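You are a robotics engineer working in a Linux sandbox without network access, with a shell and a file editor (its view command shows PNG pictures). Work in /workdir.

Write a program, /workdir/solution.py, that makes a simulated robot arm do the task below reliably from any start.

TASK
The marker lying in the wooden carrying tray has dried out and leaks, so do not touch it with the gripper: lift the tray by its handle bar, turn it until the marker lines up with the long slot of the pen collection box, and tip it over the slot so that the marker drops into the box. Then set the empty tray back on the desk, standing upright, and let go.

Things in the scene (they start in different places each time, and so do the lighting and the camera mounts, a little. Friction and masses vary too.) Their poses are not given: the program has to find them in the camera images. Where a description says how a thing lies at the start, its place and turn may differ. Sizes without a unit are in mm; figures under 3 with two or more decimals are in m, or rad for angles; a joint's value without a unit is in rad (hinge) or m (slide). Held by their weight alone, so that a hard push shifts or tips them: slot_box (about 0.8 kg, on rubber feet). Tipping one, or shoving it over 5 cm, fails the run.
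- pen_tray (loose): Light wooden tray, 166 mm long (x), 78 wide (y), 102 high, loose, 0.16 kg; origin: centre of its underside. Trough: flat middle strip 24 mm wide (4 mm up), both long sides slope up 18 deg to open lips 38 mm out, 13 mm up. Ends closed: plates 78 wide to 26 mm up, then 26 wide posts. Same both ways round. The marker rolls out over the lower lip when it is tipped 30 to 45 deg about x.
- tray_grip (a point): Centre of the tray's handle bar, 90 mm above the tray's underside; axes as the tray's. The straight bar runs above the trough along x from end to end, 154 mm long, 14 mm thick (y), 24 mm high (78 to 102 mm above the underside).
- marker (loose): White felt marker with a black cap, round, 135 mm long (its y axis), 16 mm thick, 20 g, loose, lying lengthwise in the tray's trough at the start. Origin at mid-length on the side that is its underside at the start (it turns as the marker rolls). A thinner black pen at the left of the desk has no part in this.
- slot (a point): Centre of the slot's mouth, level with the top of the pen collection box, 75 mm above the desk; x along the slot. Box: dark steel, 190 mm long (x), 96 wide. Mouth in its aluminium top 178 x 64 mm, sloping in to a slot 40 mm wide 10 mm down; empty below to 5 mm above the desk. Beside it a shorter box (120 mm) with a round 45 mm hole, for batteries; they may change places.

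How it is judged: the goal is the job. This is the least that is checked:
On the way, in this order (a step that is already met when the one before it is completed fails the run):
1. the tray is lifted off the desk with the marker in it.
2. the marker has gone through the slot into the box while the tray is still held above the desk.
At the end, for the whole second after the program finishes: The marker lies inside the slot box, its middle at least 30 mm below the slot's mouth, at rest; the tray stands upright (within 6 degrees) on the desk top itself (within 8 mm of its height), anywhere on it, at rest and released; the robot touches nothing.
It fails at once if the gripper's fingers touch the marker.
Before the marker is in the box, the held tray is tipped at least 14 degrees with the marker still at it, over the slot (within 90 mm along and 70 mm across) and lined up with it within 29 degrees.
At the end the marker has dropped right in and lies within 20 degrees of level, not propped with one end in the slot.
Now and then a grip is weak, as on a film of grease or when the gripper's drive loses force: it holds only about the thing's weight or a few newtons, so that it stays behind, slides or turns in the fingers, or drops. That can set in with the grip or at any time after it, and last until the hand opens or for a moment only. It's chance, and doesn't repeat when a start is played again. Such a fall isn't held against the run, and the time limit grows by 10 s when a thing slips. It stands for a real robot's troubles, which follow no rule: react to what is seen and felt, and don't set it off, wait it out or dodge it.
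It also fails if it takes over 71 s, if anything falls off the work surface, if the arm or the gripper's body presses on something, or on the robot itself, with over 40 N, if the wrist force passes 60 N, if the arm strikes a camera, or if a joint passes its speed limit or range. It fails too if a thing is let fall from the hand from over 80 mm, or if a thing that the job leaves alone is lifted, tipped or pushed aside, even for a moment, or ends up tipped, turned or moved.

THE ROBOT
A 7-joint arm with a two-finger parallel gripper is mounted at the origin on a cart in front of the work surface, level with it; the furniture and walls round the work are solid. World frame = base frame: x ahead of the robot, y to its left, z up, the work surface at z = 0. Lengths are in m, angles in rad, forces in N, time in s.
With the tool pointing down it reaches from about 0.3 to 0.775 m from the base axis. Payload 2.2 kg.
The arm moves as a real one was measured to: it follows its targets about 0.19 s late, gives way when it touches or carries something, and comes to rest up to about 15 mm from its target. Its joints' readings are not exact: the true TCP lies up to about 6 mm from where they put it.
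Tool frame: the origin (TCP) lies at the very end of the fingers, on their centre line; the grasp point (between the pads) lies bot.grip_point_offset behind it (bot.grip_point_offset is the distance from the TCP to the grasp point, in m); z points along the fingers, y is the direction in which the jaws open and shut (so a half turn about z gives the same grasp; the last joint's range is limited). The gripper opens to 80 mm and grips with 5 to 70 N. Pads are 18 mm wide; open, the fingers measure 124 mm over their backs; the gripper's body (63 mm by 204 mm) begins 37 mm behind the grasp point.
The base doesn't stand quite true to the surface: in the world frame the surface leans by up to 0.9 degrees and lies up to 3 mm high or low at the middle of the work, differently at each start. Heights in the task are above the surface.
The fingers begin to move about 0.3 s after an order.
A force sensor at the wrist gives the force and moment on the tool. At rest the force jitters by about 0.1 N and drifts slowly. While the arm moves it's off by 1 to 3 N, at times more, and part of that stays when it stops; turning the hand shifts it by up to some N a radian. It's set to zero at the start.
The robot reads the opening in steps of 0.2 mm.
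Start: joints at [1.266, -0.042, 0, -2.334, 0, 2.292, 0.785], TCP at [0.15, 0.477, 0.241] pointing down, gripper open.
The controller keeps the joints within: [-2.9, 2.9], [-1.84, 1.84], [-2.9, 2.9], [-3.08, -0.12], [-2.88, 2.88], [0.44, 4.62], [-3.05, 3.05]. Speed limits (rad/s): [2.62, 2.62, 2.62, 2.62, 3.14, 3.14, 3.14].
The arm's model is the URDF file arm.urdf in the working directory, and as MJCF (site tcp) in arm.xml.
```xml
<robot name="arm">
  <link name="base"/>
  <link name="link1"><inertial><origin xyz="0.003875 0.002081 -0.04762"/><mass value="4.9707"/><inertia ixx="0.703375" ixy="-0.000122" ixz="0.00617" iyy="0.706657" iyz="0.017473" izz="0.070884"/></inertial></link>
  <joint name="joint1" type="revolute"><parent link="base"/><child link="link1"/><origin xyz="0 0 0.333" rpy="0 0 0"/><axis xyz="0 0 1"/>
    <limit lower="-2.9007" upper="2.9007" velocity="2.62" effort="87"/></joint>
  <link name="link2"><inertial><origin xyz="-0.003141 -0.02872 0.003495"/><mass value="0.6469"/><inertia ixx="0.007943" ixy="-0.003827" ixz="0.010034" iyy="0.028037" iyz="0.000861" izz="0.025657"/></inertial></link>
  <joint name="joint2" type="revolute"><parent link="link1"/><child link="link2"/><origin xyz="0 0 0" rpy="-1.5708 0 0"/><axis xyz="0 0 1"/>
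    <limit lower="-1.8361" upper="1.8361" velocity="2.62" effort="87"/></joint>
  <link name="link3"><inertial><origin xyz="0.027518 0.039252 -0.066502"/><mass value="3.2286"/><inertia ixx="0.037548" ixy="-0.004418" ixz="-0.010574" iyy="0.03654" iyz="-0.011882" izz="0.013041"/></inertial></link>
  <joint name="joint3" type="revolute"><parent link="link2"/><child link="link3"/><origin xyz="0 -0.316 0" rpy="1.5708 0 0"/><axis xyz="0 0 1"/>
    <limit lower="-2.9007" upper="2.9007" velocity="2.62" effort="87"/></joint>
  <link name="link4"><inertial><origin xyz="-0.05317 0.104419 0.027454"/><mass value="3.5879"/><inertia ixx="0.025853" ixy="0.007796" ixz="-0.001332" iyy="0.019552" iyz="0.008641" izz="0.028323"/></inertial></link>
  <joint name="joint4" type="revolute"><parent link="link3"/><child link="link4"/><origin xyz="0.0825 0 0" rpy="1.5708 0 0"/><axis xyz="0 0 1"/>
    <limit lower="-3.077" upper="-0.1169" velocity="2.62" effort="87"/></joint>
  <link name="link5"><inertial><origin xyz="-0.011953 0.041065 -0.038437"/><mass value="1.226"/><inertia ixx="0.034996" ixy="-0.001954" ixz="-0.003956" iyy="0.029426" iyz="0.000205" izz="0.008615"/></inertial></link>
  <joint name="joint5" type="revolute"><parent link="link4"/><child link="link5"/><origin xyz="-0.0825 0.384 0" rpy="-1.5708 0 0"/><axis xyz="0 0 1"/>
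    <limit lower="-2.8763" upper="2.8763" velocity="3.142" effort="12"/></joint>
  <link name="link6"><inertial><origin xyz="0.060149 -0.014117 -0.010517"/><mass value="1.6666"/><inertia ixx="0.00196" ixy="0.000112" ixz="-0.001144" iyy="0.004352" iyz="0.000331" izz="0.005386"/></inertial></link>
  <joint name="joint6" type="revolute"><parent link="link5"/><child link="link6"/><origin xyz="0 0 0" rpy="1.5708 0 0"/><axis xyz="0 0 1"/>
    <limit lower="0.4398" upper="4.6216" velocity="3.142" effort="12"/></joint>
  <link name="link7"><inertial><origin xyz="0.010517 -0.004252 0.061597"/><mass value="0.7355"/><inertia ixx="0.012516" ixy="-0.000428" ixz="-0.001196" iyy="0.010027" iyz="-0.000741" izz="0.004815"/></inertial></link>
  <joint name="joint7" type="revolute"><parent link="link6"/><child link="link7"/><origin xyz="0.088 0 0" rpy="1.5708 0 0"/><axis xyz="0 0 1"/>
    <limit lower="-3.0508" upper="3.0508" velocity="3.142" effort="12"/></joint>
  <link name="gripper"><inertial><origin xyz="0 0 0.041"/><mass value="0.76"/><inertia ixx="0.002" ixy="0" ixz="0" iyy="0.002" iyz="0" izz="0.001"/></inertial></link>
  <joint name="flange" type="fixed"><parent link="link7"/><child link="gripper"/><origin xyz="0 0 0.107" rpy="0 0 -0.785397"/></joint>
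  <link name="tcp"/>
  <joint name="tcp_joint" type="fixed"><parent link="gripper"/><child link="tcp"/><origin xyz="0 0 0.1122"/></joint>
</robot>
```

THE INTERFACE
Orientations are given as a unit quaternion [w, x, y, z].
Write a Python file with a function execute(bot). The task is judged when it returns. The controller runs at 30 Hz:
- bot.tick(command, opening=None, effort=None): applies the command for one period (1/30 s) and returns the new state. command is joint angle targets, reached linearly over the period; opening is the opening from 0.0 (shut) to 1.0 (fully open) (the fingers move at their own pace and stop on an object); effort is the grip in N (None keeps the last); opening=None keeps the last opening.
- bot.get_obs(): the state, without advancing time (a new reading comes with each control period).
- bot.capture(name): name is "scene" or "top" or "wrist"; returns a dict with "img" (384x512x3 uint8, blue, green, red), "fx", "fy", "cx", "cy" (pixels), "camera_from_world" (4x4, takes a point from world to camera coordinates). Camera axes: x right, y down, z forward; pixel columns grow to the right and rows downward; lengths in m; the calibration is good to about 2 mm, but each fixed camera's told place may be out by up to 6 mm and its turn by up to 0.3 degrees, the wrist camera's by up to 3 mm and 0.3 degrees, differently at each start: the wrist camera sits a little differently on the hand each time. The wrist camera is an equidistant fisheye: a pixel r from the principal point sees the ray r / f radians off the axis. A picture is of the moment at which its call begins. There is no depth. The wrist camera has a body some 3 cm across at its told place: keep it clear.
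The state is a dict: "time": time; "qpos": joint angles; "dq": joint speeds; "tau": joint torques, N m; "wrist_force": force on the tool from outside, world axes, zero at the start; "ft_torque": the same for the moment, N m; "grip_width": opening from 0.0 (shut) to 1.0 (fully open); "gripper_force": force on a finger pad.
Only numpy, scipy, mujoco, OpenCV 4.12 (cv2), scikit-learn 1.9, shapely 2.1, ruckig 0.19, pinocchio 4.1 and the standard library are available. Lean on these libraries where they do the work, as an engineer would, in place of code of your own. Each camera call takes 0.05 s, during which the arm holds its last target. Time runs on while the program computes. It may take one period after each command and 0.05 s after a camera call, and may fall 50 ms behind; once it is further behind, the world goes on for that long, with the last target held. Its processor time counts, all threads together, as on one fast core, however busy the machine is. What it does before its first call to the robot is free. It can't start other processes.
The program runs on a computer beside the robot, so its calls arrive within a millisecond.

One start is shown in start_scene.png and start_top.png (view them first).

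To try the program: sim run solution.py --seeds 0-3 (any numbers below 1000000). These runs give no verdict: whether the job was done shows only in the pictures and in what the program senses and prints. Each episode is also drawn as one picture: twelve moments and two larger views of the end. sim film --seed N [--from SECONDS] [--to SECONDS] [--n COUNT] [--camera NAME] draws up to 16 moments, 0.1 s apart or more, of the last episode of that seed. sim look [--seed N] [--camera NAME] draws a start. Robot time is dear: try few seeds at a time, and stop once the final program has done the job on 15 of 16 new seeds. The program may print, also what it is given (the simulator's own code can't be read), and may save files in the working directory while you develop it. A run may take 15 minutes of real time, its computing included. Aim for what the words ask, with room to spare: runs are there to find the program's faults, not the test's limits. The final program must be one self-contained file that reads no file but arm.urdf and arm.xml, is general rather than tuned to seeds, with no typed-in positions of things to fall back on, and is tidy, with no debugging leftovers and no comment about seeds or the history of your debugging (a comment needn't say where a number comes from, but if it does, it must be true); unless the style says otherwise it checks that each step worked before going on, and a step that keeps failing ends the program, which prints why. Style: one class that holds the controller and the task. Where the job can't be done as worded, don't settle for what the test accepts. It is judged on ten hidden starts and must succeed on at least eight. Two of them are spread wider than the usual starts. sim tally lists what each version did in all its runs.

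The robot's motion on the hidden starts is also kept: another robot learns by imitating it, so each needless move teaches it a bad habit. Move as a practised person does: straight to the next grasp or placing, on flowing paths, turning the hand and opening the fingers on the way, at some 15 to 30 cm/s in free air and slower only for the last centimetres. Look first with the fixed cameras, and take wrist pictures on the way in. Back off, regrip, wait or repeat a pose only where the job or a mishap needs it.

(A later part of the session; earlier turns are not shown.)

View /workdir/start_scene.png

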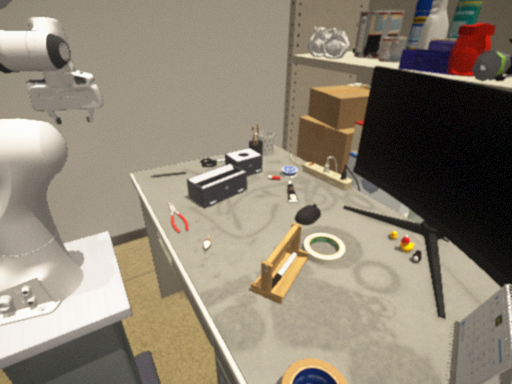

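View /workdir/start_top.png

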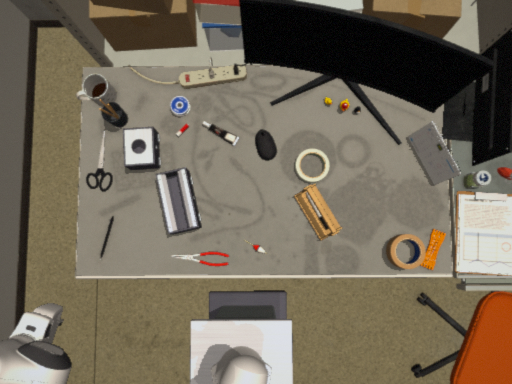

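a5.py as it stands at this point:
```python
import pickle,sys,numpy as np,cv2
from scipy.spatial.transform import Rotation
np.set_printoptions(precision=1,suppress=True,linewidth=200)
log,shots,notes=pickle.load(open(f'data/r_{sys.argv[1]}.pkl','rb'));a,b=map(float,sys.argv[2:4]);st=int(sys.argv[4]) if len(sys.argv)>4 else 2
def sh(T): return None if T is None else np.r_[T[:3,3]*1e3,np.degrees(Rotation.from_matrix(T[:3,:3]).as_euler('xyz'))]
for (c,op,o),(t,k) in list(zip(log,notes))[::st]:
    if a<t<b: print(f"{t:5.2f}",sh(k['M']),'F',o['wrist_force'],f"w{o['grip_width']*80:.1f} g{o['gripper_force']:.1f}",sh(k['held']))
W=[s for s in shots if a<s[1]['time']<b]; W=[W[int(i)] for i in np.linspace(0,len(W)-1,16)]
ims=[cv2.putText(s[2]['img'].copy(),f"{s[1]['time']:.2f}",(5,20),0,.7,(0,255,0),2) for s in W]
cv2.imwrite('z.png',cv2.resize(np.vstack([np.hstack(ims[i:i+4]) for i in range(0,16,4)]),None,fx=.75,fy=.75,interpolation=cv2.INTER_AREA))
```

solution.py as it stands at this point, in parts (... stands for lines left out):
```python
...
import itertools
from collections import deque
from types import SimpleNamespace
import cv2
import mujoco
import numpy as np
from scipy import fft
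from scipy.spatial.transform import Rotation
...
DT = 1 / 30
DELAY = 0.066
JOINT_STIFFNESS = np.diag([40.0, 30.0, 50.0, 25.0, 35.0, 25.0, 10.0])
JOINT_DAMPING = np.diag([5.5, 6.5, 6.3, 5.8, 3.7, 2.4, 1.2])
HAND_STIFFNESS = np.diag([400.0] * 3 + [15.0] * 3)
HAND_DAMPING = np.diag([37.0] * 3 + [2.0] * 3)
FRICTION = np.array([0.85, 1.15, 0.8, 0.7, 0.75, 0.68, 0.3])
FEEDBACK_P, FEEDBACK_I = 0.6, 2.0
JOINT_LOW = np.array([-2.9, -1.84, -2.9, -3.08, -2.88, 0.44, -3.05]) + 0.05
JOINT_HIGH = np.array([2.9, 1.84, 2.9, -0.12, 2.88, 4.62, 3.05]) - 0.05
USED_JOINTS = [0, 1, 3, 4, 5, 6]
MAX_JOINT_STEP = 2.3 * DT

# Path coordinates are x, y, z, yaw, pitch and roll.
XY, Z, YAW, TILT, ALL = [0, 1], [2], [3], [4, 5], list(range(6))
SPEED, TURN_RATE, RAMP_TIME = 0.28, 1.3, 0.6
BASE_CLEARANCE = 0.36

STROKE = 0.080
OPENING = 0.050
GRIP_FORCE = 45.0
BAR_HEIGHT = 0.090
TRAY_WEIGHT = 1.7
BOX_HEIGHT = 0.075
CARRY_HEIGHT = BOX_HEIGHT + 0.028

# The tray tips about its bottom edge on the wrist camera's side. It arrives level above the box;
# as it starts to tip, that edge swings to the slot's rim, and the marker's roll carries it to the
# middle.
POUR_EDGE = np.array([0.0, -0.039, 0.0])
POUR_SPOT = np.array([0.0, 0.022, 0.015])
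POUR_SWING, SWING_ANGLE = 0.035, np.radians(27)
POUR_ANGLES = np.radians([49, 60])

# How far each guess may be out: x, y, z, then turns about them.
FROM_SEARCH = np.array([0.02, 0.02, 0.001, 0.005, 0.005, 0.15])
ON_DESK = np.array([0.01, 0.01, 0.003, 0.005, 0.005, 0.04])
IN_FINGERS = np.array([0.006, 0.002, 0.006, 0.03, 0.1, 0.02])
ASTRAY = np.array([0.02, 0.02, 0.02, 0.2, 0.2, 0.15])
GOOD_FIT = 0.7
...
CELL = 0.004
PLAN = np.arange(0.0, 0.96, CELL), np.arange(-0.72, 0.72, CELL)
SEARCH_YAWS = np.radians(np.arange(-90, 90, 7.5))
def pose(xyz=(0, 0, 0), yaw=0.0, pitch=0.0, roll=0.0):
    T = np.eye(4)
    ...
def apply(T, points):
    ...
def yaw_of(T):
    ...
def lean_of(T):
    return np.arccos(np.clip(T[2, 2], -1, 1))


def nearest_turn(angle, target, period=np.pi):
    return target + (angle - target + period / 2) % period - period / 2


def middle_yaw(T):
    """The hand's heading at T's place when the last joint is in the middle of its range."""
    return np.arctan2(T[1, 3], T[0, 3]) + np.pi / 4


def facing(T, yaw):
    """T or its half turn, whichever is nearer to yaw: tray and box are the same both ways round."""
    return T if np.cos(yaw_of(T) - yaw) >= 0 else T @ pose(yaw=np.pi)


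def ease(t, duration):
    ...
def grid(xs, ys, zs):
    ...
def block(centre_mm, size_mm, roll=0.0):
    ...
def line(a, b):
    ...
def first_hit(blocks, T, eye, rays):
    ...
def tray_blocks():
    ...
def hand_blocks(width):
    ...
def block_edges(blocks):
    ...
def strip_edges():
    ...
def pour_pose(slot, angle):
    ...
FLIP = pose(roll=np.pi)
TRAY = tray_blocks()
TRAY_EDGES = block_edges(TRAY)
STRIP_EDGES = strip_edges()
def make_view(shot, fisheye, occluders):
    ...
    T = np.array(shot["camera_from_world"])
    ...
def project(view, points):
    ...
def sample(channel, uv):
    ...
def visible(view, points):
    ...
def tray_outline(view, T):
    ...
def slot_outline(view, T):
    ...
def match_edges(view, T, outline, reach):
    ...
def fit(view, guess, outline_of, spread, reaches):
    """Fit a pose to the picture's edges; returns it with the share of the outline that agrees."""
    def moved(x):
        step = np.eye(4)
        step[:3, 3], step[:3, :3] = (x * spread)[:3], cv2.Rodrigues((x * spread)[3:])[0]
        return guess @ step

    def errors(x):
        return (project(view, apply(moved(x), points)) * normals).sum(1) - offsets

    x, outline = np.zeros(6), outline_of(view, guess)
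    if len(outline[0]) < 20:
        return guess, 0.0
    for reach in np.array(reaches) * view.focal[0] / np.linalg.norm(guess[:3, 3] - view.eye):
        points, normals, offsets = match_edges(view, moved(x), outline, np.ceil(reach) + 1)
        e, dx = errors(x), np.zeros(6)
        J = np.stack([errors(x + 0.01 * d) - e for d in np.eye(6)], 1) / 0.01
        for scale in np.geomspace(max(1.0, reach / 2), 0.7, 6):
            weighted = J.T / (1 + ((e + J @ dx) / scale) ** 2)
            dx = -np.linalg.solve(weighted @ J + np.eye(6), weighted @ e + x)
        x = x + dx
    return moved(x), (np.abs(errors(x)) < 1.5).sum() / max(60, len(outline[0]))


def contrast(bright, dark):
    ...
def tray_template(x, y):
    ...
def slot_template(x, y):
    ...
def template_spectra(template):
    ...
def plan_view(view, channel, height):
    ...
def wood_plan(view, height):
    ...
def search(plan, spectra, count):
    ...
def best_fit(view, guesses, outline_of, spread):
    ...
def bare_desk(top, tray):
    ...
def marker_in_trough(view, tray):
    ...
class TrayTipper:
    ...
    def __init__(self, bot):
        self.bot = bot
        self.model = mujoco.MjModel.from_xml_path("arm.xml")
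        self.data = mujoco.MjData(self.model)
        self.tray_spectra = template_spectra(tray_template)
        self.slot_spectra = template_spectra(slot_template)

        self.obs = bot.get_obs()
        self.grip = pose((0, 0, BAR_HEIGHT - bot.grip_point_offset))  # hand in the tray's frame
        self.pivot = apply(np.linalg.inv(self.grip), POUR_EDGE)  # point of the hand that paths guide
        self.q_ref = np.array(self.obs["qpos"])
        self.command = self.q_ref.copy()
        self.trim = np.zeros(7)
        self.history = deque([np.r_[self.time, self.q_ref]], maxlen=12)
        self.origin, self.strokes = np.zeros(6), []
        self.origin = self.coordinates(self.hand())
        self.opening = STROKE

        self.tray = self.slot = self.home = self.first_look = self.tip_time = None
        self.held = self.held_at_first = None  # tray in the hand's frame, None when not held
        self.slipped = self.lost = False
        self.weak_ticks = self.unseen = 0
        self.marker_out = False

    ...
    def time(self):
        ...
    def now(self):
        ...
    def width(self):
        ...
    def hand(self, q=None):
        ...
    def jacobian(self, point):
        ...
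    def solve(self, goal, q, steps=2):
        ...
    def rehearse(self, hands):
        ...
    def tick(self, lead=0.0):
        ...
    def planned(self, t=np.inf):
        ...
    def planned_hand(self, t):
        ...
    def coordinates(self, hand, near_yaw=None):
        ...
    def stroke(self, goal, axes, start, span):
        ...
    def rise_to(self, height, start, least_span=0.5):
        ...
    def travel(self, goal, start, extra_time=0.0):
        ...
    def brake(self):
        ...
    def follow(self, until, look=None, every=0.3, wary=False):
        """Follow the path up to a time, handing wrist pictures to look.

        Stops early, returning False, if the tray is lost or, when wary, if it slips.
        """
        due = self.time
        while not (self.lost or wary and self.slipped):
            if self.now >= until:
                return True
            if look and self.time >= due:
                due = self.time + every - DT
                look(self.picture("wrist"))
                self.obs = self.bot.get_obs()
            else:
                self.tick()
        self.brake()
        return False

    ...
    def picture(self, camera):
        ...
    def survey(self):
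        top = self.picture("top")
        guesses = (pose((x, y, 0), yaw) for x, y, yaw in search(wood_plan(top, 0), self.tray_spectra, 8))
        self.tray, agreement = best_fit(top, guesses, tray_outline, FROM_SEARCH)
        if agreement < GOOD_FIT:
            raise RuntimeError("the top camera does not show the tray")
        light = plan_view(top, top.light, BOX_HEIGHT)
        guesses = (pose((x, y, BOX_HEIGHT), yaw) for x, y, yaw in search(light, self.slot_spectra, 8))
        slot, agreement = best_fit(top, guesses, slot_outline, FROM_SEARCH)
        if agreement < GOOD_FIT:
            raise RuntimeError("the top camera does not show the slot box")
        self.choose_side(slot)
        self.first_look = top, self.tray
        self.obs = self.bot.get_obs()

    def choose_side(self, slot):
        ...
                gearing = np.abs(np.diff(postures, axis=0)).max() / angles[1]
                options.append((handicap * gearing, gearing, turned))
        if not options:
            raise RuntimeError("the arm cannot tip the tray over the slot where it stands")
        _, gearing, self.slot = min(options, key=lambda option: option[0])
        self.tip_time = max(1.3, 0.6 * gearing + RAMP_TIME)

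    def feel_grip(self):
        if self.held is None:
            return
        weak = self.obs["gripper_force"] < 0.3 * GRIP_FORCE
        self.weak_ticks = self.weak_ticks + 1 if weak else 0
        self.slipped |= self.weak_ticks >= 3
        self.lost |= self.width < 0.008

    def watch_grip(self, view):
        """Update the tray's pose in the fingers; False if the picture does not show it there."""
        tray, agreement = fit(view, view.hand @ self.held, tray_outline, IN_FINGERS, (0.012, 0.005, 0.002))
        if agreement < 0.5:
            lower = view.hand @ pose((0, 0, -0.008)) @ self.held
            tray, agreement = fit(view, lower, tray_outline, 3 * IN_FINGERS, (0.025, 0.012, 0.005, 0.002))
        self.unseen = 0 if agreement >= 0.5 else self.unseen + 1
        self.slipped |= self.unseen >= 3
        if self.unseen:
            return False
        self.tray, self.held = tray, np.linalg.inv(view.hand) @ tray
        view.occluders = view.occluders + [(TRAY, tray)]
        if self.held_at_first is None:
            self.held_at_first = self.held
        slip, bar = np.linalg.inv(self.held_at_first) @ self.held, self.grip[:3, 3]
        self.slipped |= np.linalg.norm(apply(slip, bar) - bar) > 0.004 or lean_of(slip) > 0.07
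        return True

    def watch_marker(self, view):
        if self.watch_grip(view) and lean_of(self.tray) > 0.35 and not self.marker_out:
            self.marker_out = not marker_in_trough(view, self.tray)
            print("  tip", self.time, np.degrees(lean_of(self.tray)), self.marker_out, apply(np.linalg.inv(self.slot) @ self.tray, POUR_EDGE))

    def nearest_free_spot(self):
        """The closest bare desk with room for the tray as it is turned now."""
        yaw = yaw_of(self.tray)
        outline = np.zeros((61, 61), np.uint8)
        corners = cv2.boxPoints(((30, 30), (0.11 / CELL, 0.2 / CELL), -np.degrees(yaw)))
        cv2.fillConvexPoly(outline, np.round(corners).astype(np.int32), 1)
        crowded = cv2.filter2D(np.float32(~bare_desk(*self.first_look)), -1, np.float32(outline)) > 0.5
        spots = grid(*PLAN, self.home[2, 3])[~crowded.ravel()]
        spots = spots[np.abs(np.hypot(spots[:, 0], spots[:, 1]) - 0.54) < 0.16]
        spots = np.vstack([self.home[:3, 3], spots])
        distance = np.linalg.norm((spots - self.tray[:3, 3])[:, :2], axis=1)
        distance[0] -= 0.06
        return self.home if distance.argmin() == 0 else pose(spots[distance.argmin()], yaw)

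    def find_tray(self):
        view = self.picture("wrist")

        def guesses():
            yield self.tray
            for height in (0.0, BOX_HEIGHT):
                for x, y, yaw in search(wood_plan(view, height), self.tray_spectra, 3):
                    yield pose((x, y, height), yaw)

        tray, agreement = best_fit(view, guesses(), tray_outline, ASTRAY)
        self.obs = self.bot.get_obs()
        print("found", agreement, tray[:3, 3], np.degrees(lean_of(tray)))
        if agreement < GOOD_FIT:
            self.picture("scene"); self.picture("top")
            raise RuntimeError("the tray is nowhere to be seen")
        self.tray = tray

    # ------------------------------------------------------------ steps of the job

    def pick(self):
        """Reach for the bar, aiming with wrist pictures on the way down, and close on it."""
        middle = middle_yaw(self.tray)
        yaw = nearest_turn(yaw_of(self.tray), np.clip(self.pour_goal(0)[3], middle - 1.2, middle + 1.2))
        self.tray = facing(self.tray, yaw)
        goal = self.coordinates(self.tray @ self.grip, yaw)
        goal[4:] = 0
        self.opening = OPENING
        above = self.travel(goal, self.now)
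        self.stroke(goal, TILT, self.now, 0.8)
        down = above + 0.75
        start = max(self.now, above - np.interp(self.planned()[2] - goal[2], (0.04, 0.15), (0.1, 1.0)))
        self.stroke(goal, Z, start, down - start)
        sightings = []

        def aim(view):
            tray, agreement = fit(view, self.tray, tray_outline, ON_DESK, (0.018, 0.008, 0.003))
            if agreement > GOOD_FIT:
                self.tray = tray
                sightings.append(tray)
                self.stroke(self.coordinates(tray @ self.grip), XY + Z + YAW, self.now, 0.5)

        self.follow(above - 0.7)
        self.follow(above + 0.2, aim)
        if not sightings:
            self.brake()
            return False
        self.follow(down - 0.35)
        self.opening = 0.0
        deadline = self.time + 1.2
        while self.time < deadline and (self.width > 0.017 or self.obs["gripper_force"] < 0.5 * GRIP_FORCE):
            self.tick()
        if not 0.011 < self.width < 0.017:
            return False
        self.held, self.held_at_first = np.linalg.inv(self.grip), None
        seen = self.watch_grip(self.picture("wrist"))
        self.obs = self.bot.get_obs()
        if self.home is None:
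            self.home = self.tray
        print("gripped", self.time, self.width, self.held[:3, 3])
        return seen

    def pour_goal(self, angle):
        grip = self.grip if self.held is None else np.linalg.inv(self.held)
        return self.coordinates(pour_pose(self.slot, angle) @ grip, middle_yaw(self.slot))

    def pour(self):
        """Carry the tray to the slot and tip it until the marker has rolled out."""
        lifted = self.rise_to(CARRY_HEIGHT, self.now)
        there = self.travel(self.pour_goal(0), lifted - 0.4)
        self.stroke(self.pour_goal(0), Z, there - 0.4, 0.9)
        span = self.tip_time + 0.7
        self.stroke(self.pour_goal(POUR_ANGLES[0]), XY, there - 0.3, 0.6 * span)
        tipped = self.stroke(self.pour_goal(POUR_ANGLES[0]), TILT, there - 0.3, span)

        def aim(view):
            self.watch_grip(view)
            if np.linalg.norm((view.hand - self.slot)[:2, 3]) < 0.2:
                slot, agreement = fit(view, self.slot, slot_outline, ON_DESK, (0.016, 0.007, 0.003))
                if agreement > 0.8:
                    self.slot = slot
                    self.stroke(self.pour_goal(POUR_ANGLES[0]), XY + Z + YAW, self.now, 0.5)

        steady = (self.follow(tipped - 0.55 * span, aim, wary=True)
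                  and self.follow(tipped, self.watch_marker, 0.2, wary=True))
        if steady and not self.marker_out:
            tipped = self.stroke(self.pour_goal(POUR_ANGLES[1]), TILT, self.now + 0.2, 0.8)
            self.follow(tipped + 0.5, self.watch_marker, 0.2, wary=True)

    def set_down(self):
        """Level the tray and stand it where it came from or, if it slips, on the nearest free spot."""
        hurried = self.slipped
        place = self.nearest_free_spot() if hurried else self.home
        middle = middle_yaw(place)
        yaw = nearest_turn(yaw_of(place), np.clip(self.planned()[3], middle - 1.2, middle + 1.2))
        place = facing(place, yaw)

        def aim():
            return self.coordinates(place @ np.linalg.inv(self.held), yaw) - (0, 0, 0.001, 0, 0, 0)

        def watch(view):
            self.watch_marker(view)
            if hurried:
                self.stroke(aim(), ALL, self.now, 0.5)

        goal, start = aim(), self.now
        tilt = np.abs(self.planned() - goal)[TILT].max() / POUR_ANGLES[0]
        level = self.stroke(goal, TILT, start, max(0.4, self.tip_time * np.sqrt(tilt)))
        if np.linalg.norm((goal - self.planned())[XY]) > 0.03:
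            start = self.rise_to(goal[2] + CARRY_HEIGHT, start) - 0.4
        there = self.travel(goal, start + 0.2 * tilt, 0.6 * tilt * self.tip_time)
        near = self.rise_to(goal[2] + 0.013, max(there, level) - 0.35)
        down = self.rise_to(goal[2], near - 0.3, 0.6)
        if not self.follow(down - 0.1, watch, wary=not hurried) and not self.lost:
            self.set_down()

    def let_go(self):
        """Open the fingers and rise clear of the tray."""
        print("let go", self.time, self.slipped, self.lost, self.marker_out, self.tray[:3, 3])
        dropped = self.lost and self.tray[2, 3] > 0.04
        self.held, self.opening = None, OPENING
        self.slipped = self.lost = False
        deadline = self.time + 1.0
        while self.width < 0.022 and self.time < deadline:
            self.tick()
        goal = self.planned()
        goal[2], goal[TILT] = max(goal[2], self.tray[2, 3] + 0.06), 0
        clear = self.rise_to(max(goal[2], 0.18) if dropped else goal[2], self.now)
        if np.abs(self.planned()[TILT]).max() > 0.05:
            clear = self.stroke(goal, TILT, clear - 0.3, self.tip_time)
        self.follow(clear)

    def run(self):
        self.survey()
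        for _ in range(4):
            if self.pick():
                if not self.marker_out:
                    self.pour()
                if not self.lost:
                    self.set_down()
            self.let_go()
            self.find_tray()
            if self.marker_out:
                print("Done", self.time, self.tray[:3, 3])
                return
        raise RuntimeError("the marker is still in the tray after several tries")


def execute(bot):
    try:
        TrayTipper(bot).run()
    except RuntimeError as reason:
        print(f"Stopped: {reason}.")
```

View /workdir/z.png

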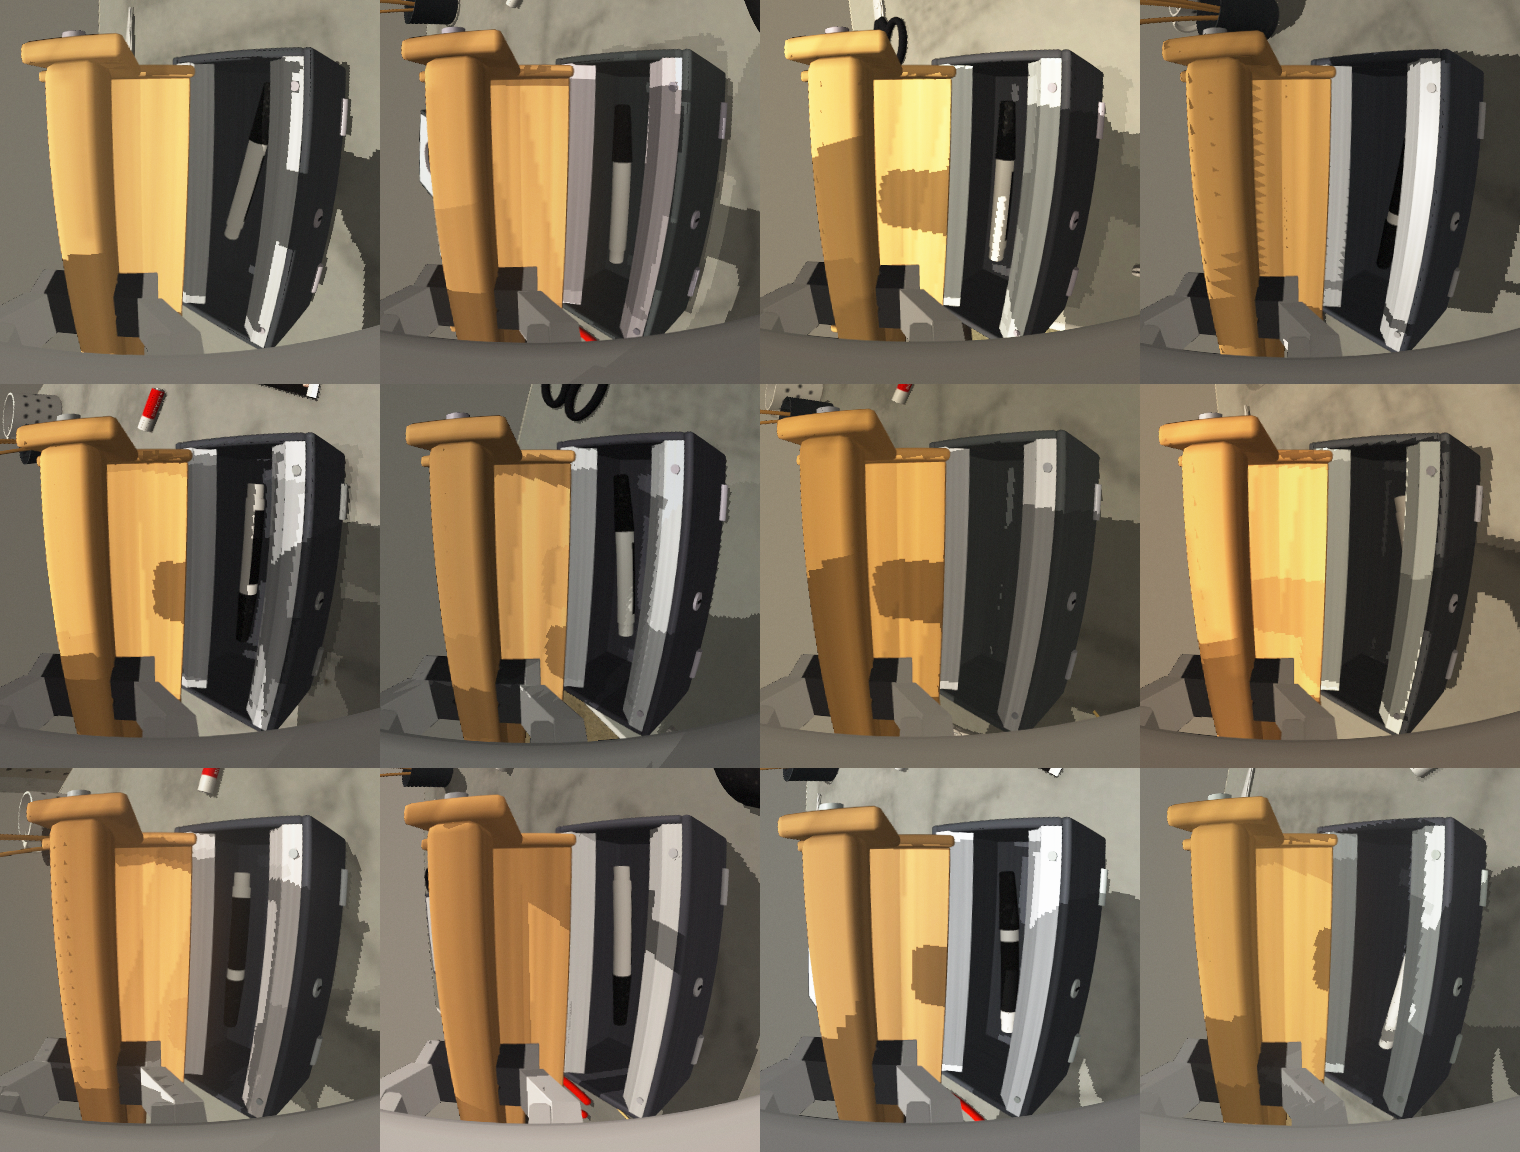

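```bash
cd /workdir; sed -i 's/^r=T(Bot())/from builtins import print\nr=T(Bot())/' t5.py; python3 t5.py; python3 a5.py 0e759e 9.1 12.2 100
```

View /workdir/z.png

```text
9d78ce [0.83 0.83 0.85 0.88]  19T0.80 24T0.79 30T0.06 35T0.68 41-1.45 46-1.13 48-0.98 49-0.98 48-0.97 38-0.95 24--1.00
37895b [0.42 0.8  0.82 0.83]  19T0.50 24T0.47 30T0.27 36T0.49 42-0.09 46-0.98 49-1.01 49-1.35 48-1.03 39-0.96 23-0.08
358012 [0.83 0.83 0.83 0.87]  19T0.61 23T0.60 26T0.59 30T0.59 34T0.58 37T0.58 41T0.57 45-1.27 47-1.40 49-1.55 49-1.55 48-1.53 43-1.09 35-0.98 28--1.00 20--1.00
9963d2 [0.82 0.82 0.82 0.83]  18T0.05 22T0.05 27T0.06 31T0.06 35T0.06 39T0.67 44-0.72 47-1.23 49-1.76 49-1.85 48-1.27 42-1.45 32-1.30 22--1.00
9f3125 [0.65 0.78 0.78 0.83]  19T0.84 21T0.83 27T0.81 32T0.74 38T0.26 44-0.44 45-1.30 48-1.56 40-1.08 25-0.98
5b4315 [0.67 0.82 0.82 0.85]  17T0.49 20T0.49 26T0.51 31T0.50 37T0.42 43-1.07 47-1.15 49-1.16 49-1.19 48-1.14 39-1.07 24--1.00
0e759e [0.8  0.8  0.8  0.82]  19T0.52 24T0.50 30T0.49 35T0.49 40-1.89 45-0.07 48-0.42 48-0.45 48-0.24 38-0.48 24--1.00
14f73a [0.47 0.8  0.8  0.82]  20T0.54 24T0.23 29T0.49 33T0.59 39-0.23 42-1.00 46-0.21 49-0.23 49-0.23 48-0.23 41-0.98 31--1.00 20--1.00
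cfe884 [0.83 0.83 0.83 0.87]  19T0.49 21T0.49 25T0.49 29T0.49 34T0.10 38T0.15 43-1.47 46-1.11 48-1.09 49-1.11 48-1.11 42-1.09 32-0.18 21--1.00
a572af [0.6  0.82 0.83 0.85]  19T0.04 24T0.05 30T0.05 36T0.05 42T0.05 46-1.59 49-1.15 49-1.28 48-1.16 38-1.09 23-0.14
d31331 [0.72 0.82 0.83 0.85]  19T0.61 25T0.57 31T0.53 36T0.05 42T0.06 46-1.98 48-1.71 48-1.71 48-1.69 38-1.61 22-1.07
0de5ec [0.43 0.82 0.82 0.87]  17T0.25 20T0.58 26T0.60 32T0.25 38T0.22 48-0.17 47-1.09 48-1.36 47-0.19 36-0.83 19--1.00
11.68 [ 518.3 -188.2  181.3    0.3   -0.6    2.6] F [-1.   0.2 -2.8] w13.6 g45.0 [  1.4   2.3 -84.2  -0.5   1.6   0.4]
```

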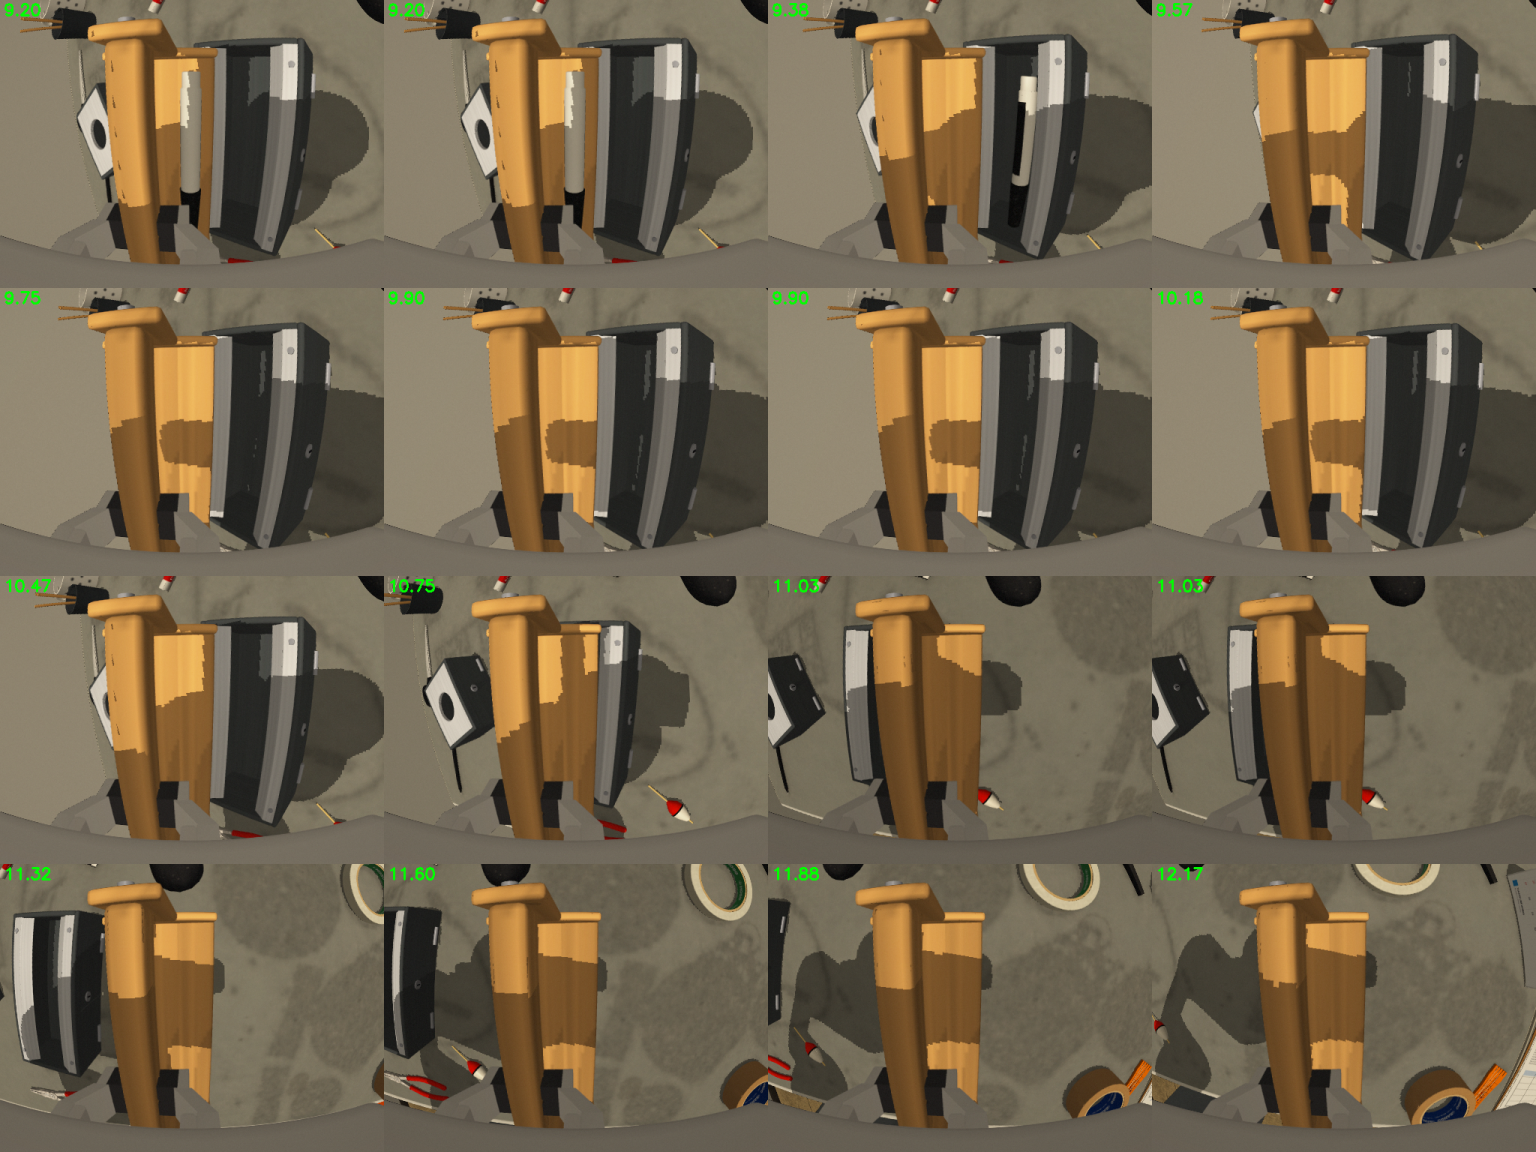

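```bash
cd /workdir; python3 - <<'E'
s=open('solution.py').read()
def rep(a,b):
    global s
    assert s.count(a)==1,(a,s.count(a))
    s=s.replace(a,b)
rep("max(60, len(outline[0]))","max(50, len(outline[0]))")
rep("[0.0, 0.022, 0.015]","[0.0, 0.024, 0.015]")
rep("POUR_SWING, SWING_ANGLE = 0.035","POUR_SWING, SWING_ANGLE = 0.037")
rep('''def middle_yaw(''','''def levelled(T):
    return pose(T[:3, 3], yaw_of(T))


def has_shifted(before, after):
    """Whether two poses of the tray in the hand differ by more than the pictures' noise."""
    change, bar = np.linalg.inv(before) @ after, np.array([0, 0, BAR_HEIGHT])
    return np.linalg.norm(apply(change, bar) - bar) > 0.003 or lean_of(change) > 0.05


def middle_yaw(''')
rep("self.marker_out = False\n","self.marker_seen = self.marker_out = self.marker_in_box = False\n")
rep("self.held = self.held_at_first = None  # tray in the hand's frame, None when not held","self.held = None  # tray in the hand's frame, None when it is not held")
rep("self.weak_ticks = self.unseen = 0\n","self.weak_ticks = self.odd_pictures = 0\n")
a=s.index('    def feel_grip(');b=s.index('def execute')
s=s[:a]+'''    def feel_grip(self):
        if self.held is None:
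            return
        self.weak_ticks = self.weak_ticks + 1 if self.obs["gripper_force"] < 0.2 * GRIP_FORCE else 0
        self.slipped |= self.weak_ticks >= 3
        self.lost |= self.width < 0.008

    def tray_in_hand(self, view):
        """The tray's pose in the hand's frame, None if the picture does not show it there."""
        tray, agreement = fit(view, view.hand @ self.held, tray_outline, IN_FINGERS, (0.012, 0.005, 0.002))
        if agreement < 0.45:
            sunk = view.hand @ pose((0, 0, -0.008)) @ self.held
            tray, agreement = fit(view, sunk, tray_outline, 3 * IN_FINGERS, (0.025, 0.012, 0.005, 0.002))
        return np.linalg.inv(view.hand) @ tray if agreement > GOOD_FIT else None

    def watch_grip(self, view):
        """Two pictures in a row that do not show the tray as it was gripped mean a slip."""
        held = self.tray_in_hand(view)
        steady = held is not None and not has_shifted(self.held, held)
        self.odd_pictures = 0 if steady else self.odd_pictures + 1
        self.slipped |= self.odd_pictures >= 2
        if self.slipped and held is not None:
            self.held = held
        self.tray = view.hand @ self.held
        view.occluders.append((TRAY, self.tray))
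        return held is not None

    def watch_marker(self, view):
        """The marker can hide behind the bar, so only a well tipped trough counts as empty."""
        if not self.watch_grip(view) or self.marker_out:
            return
        if marker_in_trough(view, self.tray):
            self.marker_seen = True
        elif lean_of(self.tray) > 0.58:
            edge = apply(np.linalg.inv(self.slot) @ self.tray, POUR_EDGE)
            self.marker_out = True
            self.marker_in_box = self.marker_seen and np.abs(edge - POUR_SPOT).max() < 0.02
            print("  out", self.time, np.degrees(lean_of(self.tray)), edge)

    def desk_height(self, points):
        """The desk leans a little: go by where the tray stood and by where the box stands."""
        home, way = self.home[:3, 3], self.slot[:3, 3] - (0, 0, BOX_HEIGHT) - self.home[:3, 3]
        return home[2] + way[2] * np.clip((points - home)[..., :2] @ way[:2] / (way @ way), 0, 1.2)

    def nearest_free_spot(self):
        """The closest bare desk with room for the tray as it is turned now, or its own place."""
        yaw = yaw_of(self.tray)
        outline = np.zeros((71, 71), np.uint8)
        corners = cv2.boxPoints(((35, 35), (0.135 / CELL, 0.225 / CELL), -np.degrees(yaw)))
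        cv2.fillConvexPoly(outline, np.round(corners).astype(np.int32), 1)
        crowded = cv2.filter2D(np.float32(~self.desk), -1, np.float32(outline)) > 0.5
        spots = grid(*PLAN, 0.0)[~crowded.ravel()]
        spots = spots[np.abs(np.hypot(spots[:, 0], spots[:, 1]) - 0.54) < 0.16]
        distance = np.linalg.norm((spots - self.tray[:3, 3])[:, :2], axis=1)
        if distance.min(initial=np.inf) > np.linalg.norm((self.home - self.tray)[:2, 3]) - 0.06:
            return self.home
        spot = spots[distance.argmin()]
        return pose((*spot[:2], self.desk_height(spot) - 0.003), yaw)

    def find_tray(self):
        view = self.picture("wrist")

        def guesses():
            yield self.tray
            for height in (0.0, BOX_HEIGHT):
                for x, y, yaw in search(wood_plan(view, height), self.tray_spectra, 3):
                    yield pose((x, y, height), yaw)

        tray, agreement = best_fit(view, guesses(), tray_outline, ASTRAY)
        self.obs = self.bot.get_obs()
        print("found", agreement, tray[:3, 3], np.degrees(lean_of(tray)))
        if agreement < GOOD_FIT:
            self.picture("scene"); self.picture("top")
            goal = self.rest
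            self.stroke(goal, Z, self.now, 1.0)
            self.follow(self.travel(goal, self.now + 0.3))
            self.picture("scene"); self.picture("top")
            raise RuntimeError("the tray is nowhere to be seen")
        self.tray = tray

    def tray_stands_on_desk(self):
        return lean_of(self.tray) < 0.07 and self.tray[2, 3] - self.desk_height(self.tray[:3, 3]) < 0.008

    # ------------------------------------------------------------ steps of the job

    def grasp_goal(self, yaw, standoff=0.0):
        hand = self.tray @ self.grip
        hand = levelled(hand) if lean_of(hand) < 0.07 else hand
        return self.coordinates(hand @ pose((0, 0, standoff)), yaw)

    def pour_goal(self, angle):
        grip = self.grip if self.held is None else np.linalg.inv(self.held)
        return self.coordinates(pour_pose(self.slot, angle) @ grip, middle_yaw(self.slot))

    def pick(self):
        """Reach for the bar, aiming with wrist pictures on the way down, and close on it."""
        yaw = handy_yaw(self.tray, self.planned()[3] if self.marker_out else self.pour_goal(0)[3])
        self.tray = facing(self.tray, yaw)
        self.opening, goal = OPENING, self.grasp_goal(yaw)
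        tilt = np.abs(goal - self.planned())[TILT].max()
        above = self.travel(self.grasp_goal(yaw, 0.05), self.now, tilt * self.tip_time)
        self.stroke(goal, TILT, self.now, max(0.5, above - self.now))
        down = self.stroke(goal, XY, above - 0.25, 1.0)
        start = max(self.now, above - np.interp(self.planned()[2] - goal[2], (0.04, 0.15), (0.1, 1.0)))
        self.stroke(goal, Z, start, down - start)
        sightings = []

        def aim(view):
            spread = ON_DESK if self.home is None else ASTRAY / 2
            tray, agreement = fit(view, self.tray, tray_outline, spread, (0.018, 0.008, 0.003))
            if agreement > GOOD_FIT:
                self.tray = tray
                sightings.append(tray)
                self.stroke(self.grasp_goal(yaw), ALL, self.now, 0.5)

        self.follow(above - 0.7)
        self.follow(above + 0.2, aim)
        if not sightings:
            self.brake()
            return False
        self.follow(down - 0.35)
        self.opening = 0.0
        deadline = self.time + 1.1
        while self.time < deadline and (self.width > 0.017 or self.obs["gripper_force"] < 0.5 * GRIP_FORCE):
            self.tick()
        if not 0.011 < self.width < 0.017:
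            return False
        self.held = np.linalg.inv(self.grip)
        view = self.picture("wrist")
        self.held = self.tray_in_hand(view)
        self.obs = self.bot.get_obs()
        if self.held is None:
            return False
        self.tray = view.hand @ self.held
        if self.home is None:
            self.home = self.tray
        print("gripped", self.time, self.width, self.held[:3, 3])
        return True

    def pour(self):
        """Carry the tray to the slot and tip it until the marker has rolled out."""
        level, tipped = self.pour_goal(0), self.pour_goal(POUR_ANGLES[0])
        lifted = self.rise_to(max(CARRY_HEIGHT, self.planned()[2] + 0.03), self.now)
        self.stroke(level, TILT, self.now + 0.2, 0.8)
        there = self.travel(level, lifted - 0.4)
        self.stroke(level, Z, there - 0.4, 0.9)
        span = self.tip_time + 0.7
        self.stroke(tipped, XY, there - 0.3, 0.6 * span)
        end = self.stroke(tipped, TILT, there - 0.3, span)
        self.marker_seen = False

        def aim(view):
            self.watch_marker(view)
            if np.linalg.norm((view.hand - self.slot)[:2, 3]) < 0.2:
                slot, agreement = fit(view, self.slot, slot_outline, ON_DESK, (0.016, 0.007, 0.003))
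                if agreement > 0.8:
                    self.slot = slot
                    self.stroke(self.pour_goal(POUR_ANGLES[0]), XY + Z + YAW, self.now, 0.5)

        steady = (self.follow(end - 0.55 * span, aim, wary=True)
                  and self.follow(end, self.watch_marker, 0.2, wary=True))
        if steady and not self.marker_out:
            end = self.stroke(self.pour_goal(POUR_ANGLES[1]), TILT, self.now, 1.0)
            self.follow(end + 0.4, self.watch_marker, 0.2, wary=True)

    def set_down(self):
        """Level the tray and stand it where it came from or, if it slips, on the nearest free spot."""
        hurried = self.slipped
        place = self.nearest_free_spot() if hurried else self.home
        yaw = handy_yaw(place, self.planned()[3])
        place = facing(place, yaw)

        def standing():
            return self.coordinates(place @ np.linalg.inv(self.held), yaw) - (0, 0, 0.002, 0, 0, 0)

        def watch(view):
            self.watch_marker(view)
            if hurried:
                self.stroke(standing(), ALL, self.now, 0.5)

        goal, start = standing(), self.now
        tilt = np.abs(self.planned() - goal)[TILT].max() / POUR_ANGLES[0]
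        level = self.stroke(goal, TILT, start, max(0.4, self.tip_time * np.sqrt(tilt)))
        if np.linalg.norm((goal - self.planned())[XY]) > 0.03:
            start = self.rise_to(max(goal[2] + CARRY_HEIGHT, self.planned()[2]), start) - 0.4
        there = self.travel(goal, start + 0.2 * tilt, 0.6 * tilt * self.tip_time)
        near = self.rise_to(goal[2] + 0.013, max(there, level) - 0.35)
        down = self.rise_to(goal[2], near - 0.3, 0.6)
        if not self.follow(down - 0.35, watch, wary=not hurried):
            if not self.lost:
                self.set_down()
            return
        hanging = self.obs["wrist_force"][2]
        while self.time < down - 0.15 and not self.lost:
            self.tick()
            if self.obs["wrist_force"][2] - hanging > CONTACT_FORCE:
                self.brake()
                break
        self.tray = self.hand() @ self.held

    def let_go(self):
        """Open the fingers and rise clear of the tray, higher if it has fallen out of them."""
        print("let go", self.time, self.slipped, self.lost, self.marker_out, self.tray[:3, 3])
        height = max(self.planned()[2], self.tray[2, 3] + 0.06)
        if self.lost and self.planned()[2] > 0.075:
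            height = 0.19
        self.held, self.opening = None, OPENING
        self.slipped = self.lost = False
        self.odd_pictures = 0
        deadline = self.time + 1.0
        while self.width < 0.022 and self.time < deadline:
            self.tick()
        clear = self.rise_to(height, self.now)
        if np.abs(self.planned()[TILT]).max() > 0.05:
            clear = self.stroke(np.zeros(6), TILT, clear - 0.4, self.tip_time)
        self.follow(clear)

    def run(self):
        self.survey()
        for _ in range(ATTEMPTS):
            if self.pick():
                if not self.marker_out:
                    self.pour()
                if not self.lost:
                    self.set_down()
            self.let_go()
            self.find_tray()
            if self.marker_out and self.tray_stands_on_desk():
                break
        else:
            raise RuntimeError("the tray is not back on the desk" if self.marker_out
                               else "the marker is still in the tray")
        if not self.marker_in_box:
            raise RuntimeError("the tray is empty, but the marker was not seen to leave it over the slot")
        print(f"Done after {self.time:.1f} s: marker tipped into the slot, tray upright on the desk.")


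'''+s[b:]
rep('''def facing(''','''def handy_yaw(T, wish):
    """A heading along the bar of a tray at T that is near wish and within the last joint's range."""
    return nearest_turn(yaw_of(T), np.clip(wish, middle_yaw(T) - 1.2, middle_yaw(T) + 1.2))


def facing(''')
rep("STROKE = 0.080","ATTEMPTS = 5\nCONTACT_FORCE = 4.0\nSTROKE = 0.080")
rep("        self.first_look = top, self.tray\n","        self.desk = bare_desk(top, self.tray)\n")
rep("self.home = self.first_look =","self.home = self.desk =")
rep("self.origin = self.coordinates(self.hand())","self.origin = self.rest = self.coordinates(self.hand())")
rep('''        top = self.picture("top")
''','''        top, scene = self.picture("top"), self.picture("scene")
''')
rep('''                due = self.time + every - DT
                look(self.picture("wrist"))
''','''                due = self.time + every - DT
                look(self.picture("wrist"))
                due -= every / 2 if self.odd_pictures else 0.0
''')
open('solution.py','w').write(s)
E
cat > mk.sh <<'E'
(cat solution.py rec.py; cat <<'F'
import os,json,hashlib
class Logged(TrayTipper):
    t_grip=None;fault=None
    def pour(s):
        if s.t_grip is None:
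            s.t_grip=s.time;h=hashlib.md5(s.bot.shots[0][2]['camera_from_world'].tobytes()).hexdigest()[:6]
            s.fault=json.load(open('/workdir/faults.json')).get(h);print('fault',s.fault)
        super().pour()
    def tick(s,lead=0.0):
        o=s.opening
        if s.fault and 0<s.time-s.t_grip-s.fault[0]+.3<s.fault[1]: s.opening=s.fault[2]
        super().tick(lead); s.opening=o; s.bot.note(H=s.planned_hand(s.time),M=s.hand(),bias=s.trim,held=s.held,slot=s.slot,tray=s.tray)
def _go(b):
    try: Logged(b).run()
    except RuntimeError as e: print('Stopped',e)
def execute(bot): record(bot,_go)
F
) > dev.py
E
# seeds 2,3,4,5,6,8: drop at lift, mid-carry, level over slot, tipped with marker, tipped empty, over battery box
echo '{"9963d2":[0.35,0.3,0.02],"9d78ce":[1.3,0.3,0.02],"37895b":[2.1,0.3,0.02],"358012":[4.6,0.3,0.02],"5b4315":[5.6,0.3,0.02],"14f73a":[2.0,0.3,0.02]}' > faults.json
sh mk.sh; sim run dev.py --seeds 2-6 ;sim run dev.py --seeds 8
```

```text
seed 2: ran (24.93 s)
  peaks (forces smoothed over 0.04 s; joint_speed as a share of its limit): {'wrist_N': 5.9, 'joint_speed': 0.49}
  printed:
    gripped 5.1167 0.01358310559006211 [ 0.0013 -0.     -0.0827]
    fault [0.35, 0.3, 0.02]
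    let go 5.9667 True True False [ 0.5687 -0.3033  0.0743]
    found 0.9938271604938271 [ 0.5764 -0.3098 -0.0029] 0.20363470300742534
    gripped 9.1333 0.01358310559006211 [ 0.0016 -0.     -0.0846]
    let go 10.1 True False False [ 0.5671 -0.3044 -0.004 ]
    found 1.0 [ 0.5676 -0.3052 -0.0043] 0.11954552006432032
    gripped 12.8333 0.01358310559006211 [ 0.0012  0.     -0.083 ]
      out 18.05 43.35937141629545 [0.0006 0.024  0.0136]
    let go 22.3833 False False True [ 0.5668 -0.3026 -0.0058]
    found 0.9763779527559056 [ 0.5662 -0.3036 -0.0044] 0.09971102336311663
    Done after 23.6 s: marker tipped into the slot, tray upright on the desk.
    log 9963d2
seed 3: ran (21.17 s, 0.05 s of it while the program computed)
  peaks (forces smoothed over 0.04 s; joint_speed as a share of its limit): {'wrist_N': 7.06, 'joint_speed': 0.49}
  printed:
    gripped 4.75 0.01358310559006211 [ 0.0024  0.     -0.0833]
    fault [1.3, 0.3, 0.02]
    let go 6.5833 True True False [ 0.4963 -0.0492  0.0684]
    found 1.0 [ 0.4771 -0.0843 -0.0026] 0.9246268490830954
    gripped 10.45 0.01358310559006211 [ 0.0021  0.0002 -0.0837]
      out 14.4167 42.272379968786254 [0.0004 0.0235 0.0163]
    let go 18.5667 False False True [ 0.4416 -0.2367 -0.0057]
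    found 0.984251968503937 [ 0.4406 -0.2367 -0.0047] 0.528269322143125
    Done after 19.8 s: marker tipped into the slot, tray upright on the desk.
    log 9d78ce
seed 4: ran (21.58 s)
  peaks (forces smoothed over 0.04 s; joint_speed as a share of its limit): {'wrist_N': 7.15, 'joint_speed': 0.45}
  printed:
    gripped 4.85 0.01358310559006211 [ 0.001  -0.0004 -0.0831]
    fault [2.1, 0.3, 0.02]
    let go 8.6833 True False False [ 0.5727  0.139  -0.0022]
    found 0.9844961240310077 [ 0.5718  0.1378 -0.0021] 0.5234588814161505
    gripped 12.55 0.01358310559006211 [ 0.0004 -0.0002 -0.0824]
      out 15.4833 41.59645224675237 [0.0007 0.0232 0.0148]
    let go 19.0333 False False True [ 0.5412 -0.2584 -0.0017]
    found 0.9758064516129032 [ 0.5407 -0.2583 -0.0007] 0.8747326631342748
    Done after 20.3 s: marker tipped into the slot, tray upright on the desk.
    log 37895b
seed 5: ran (17.12 s)
  peaks (forces smoothed over 0.04 s; joint_speed as a share of its limit): {'wrist_N': 3.17, 'joint_speed': 0.4}
  printed:
    gripped 4.9833 0.01358310559006211 [ 0.0006 -0.0002 -0.0835]
    fault [4.6, 0.3, 0.02]
    let go 10.1333 True True False [0.4323 0.3522 0.1143]
    found 0.6382978723404256 [0.4463 0.4319 0.0478] 2.2803036804022185
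    Stopped the tray is nowhere to be seen
    log 358012
seed 6: ran (17.35 s)
  peaks (forces smoothed over 0.04 s; joint_speed as a share of its limit): {'wrist_N': 2.97, 'joint_speed': 0.3}
  printed:
    gripped 5.1833 0.01358310559006211 [ 0.0007 -0.0013 -0.0833]
    fault [5.6, 0.3, 0.02]
      out 10.1833 39.46477282309878 [-0.0001  0.0237  0.0141]
    let go 11.2667 True True True [0.4567 0.3517 0.1303]
    found 0.38461538461538464 [0.4024 0.211  0.0043] 6.618299049300459
    Stopped the tray is nowhere to be seen
    log 5b4315
seed 2 drawn, picture: /workdir/pics/film_31_2.png
seed 3 drawn, picture: /workdir/pics/film_31_3.png
seed 4 drawn, picture: /workdir/pics/film_31_4.png
seed 5 drawn, picture: /workdir/pics/film_31_5.png
seed 6 drawn, picture: /workdir/pics/film_31_6.png
5 run
seed 8: ran (12.55 s)
  peaks (forces smoothed over 0.04 s; joint_speed as a share of its limit): {'wrist_N': 2.9, 'joint_speed': 0.3}
  printed:
    gripped 4.5167 0.01358310559006211 [ 0.0005  0.0008 -0.0829]
    fault [2.0, 0.3, 0.02]
    let go 7.0667 True True False [0.5097 0.1878 0.1024]
    found 0.4473684210526316 [ 0.4349  0.1966 -0.0724] 7.430670403131609
    Stopped the tray is nowhere to be seen
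    log 14f73a
seed 8 drawn, picture: /workdir/pics/film_32_8.png
1 run
```

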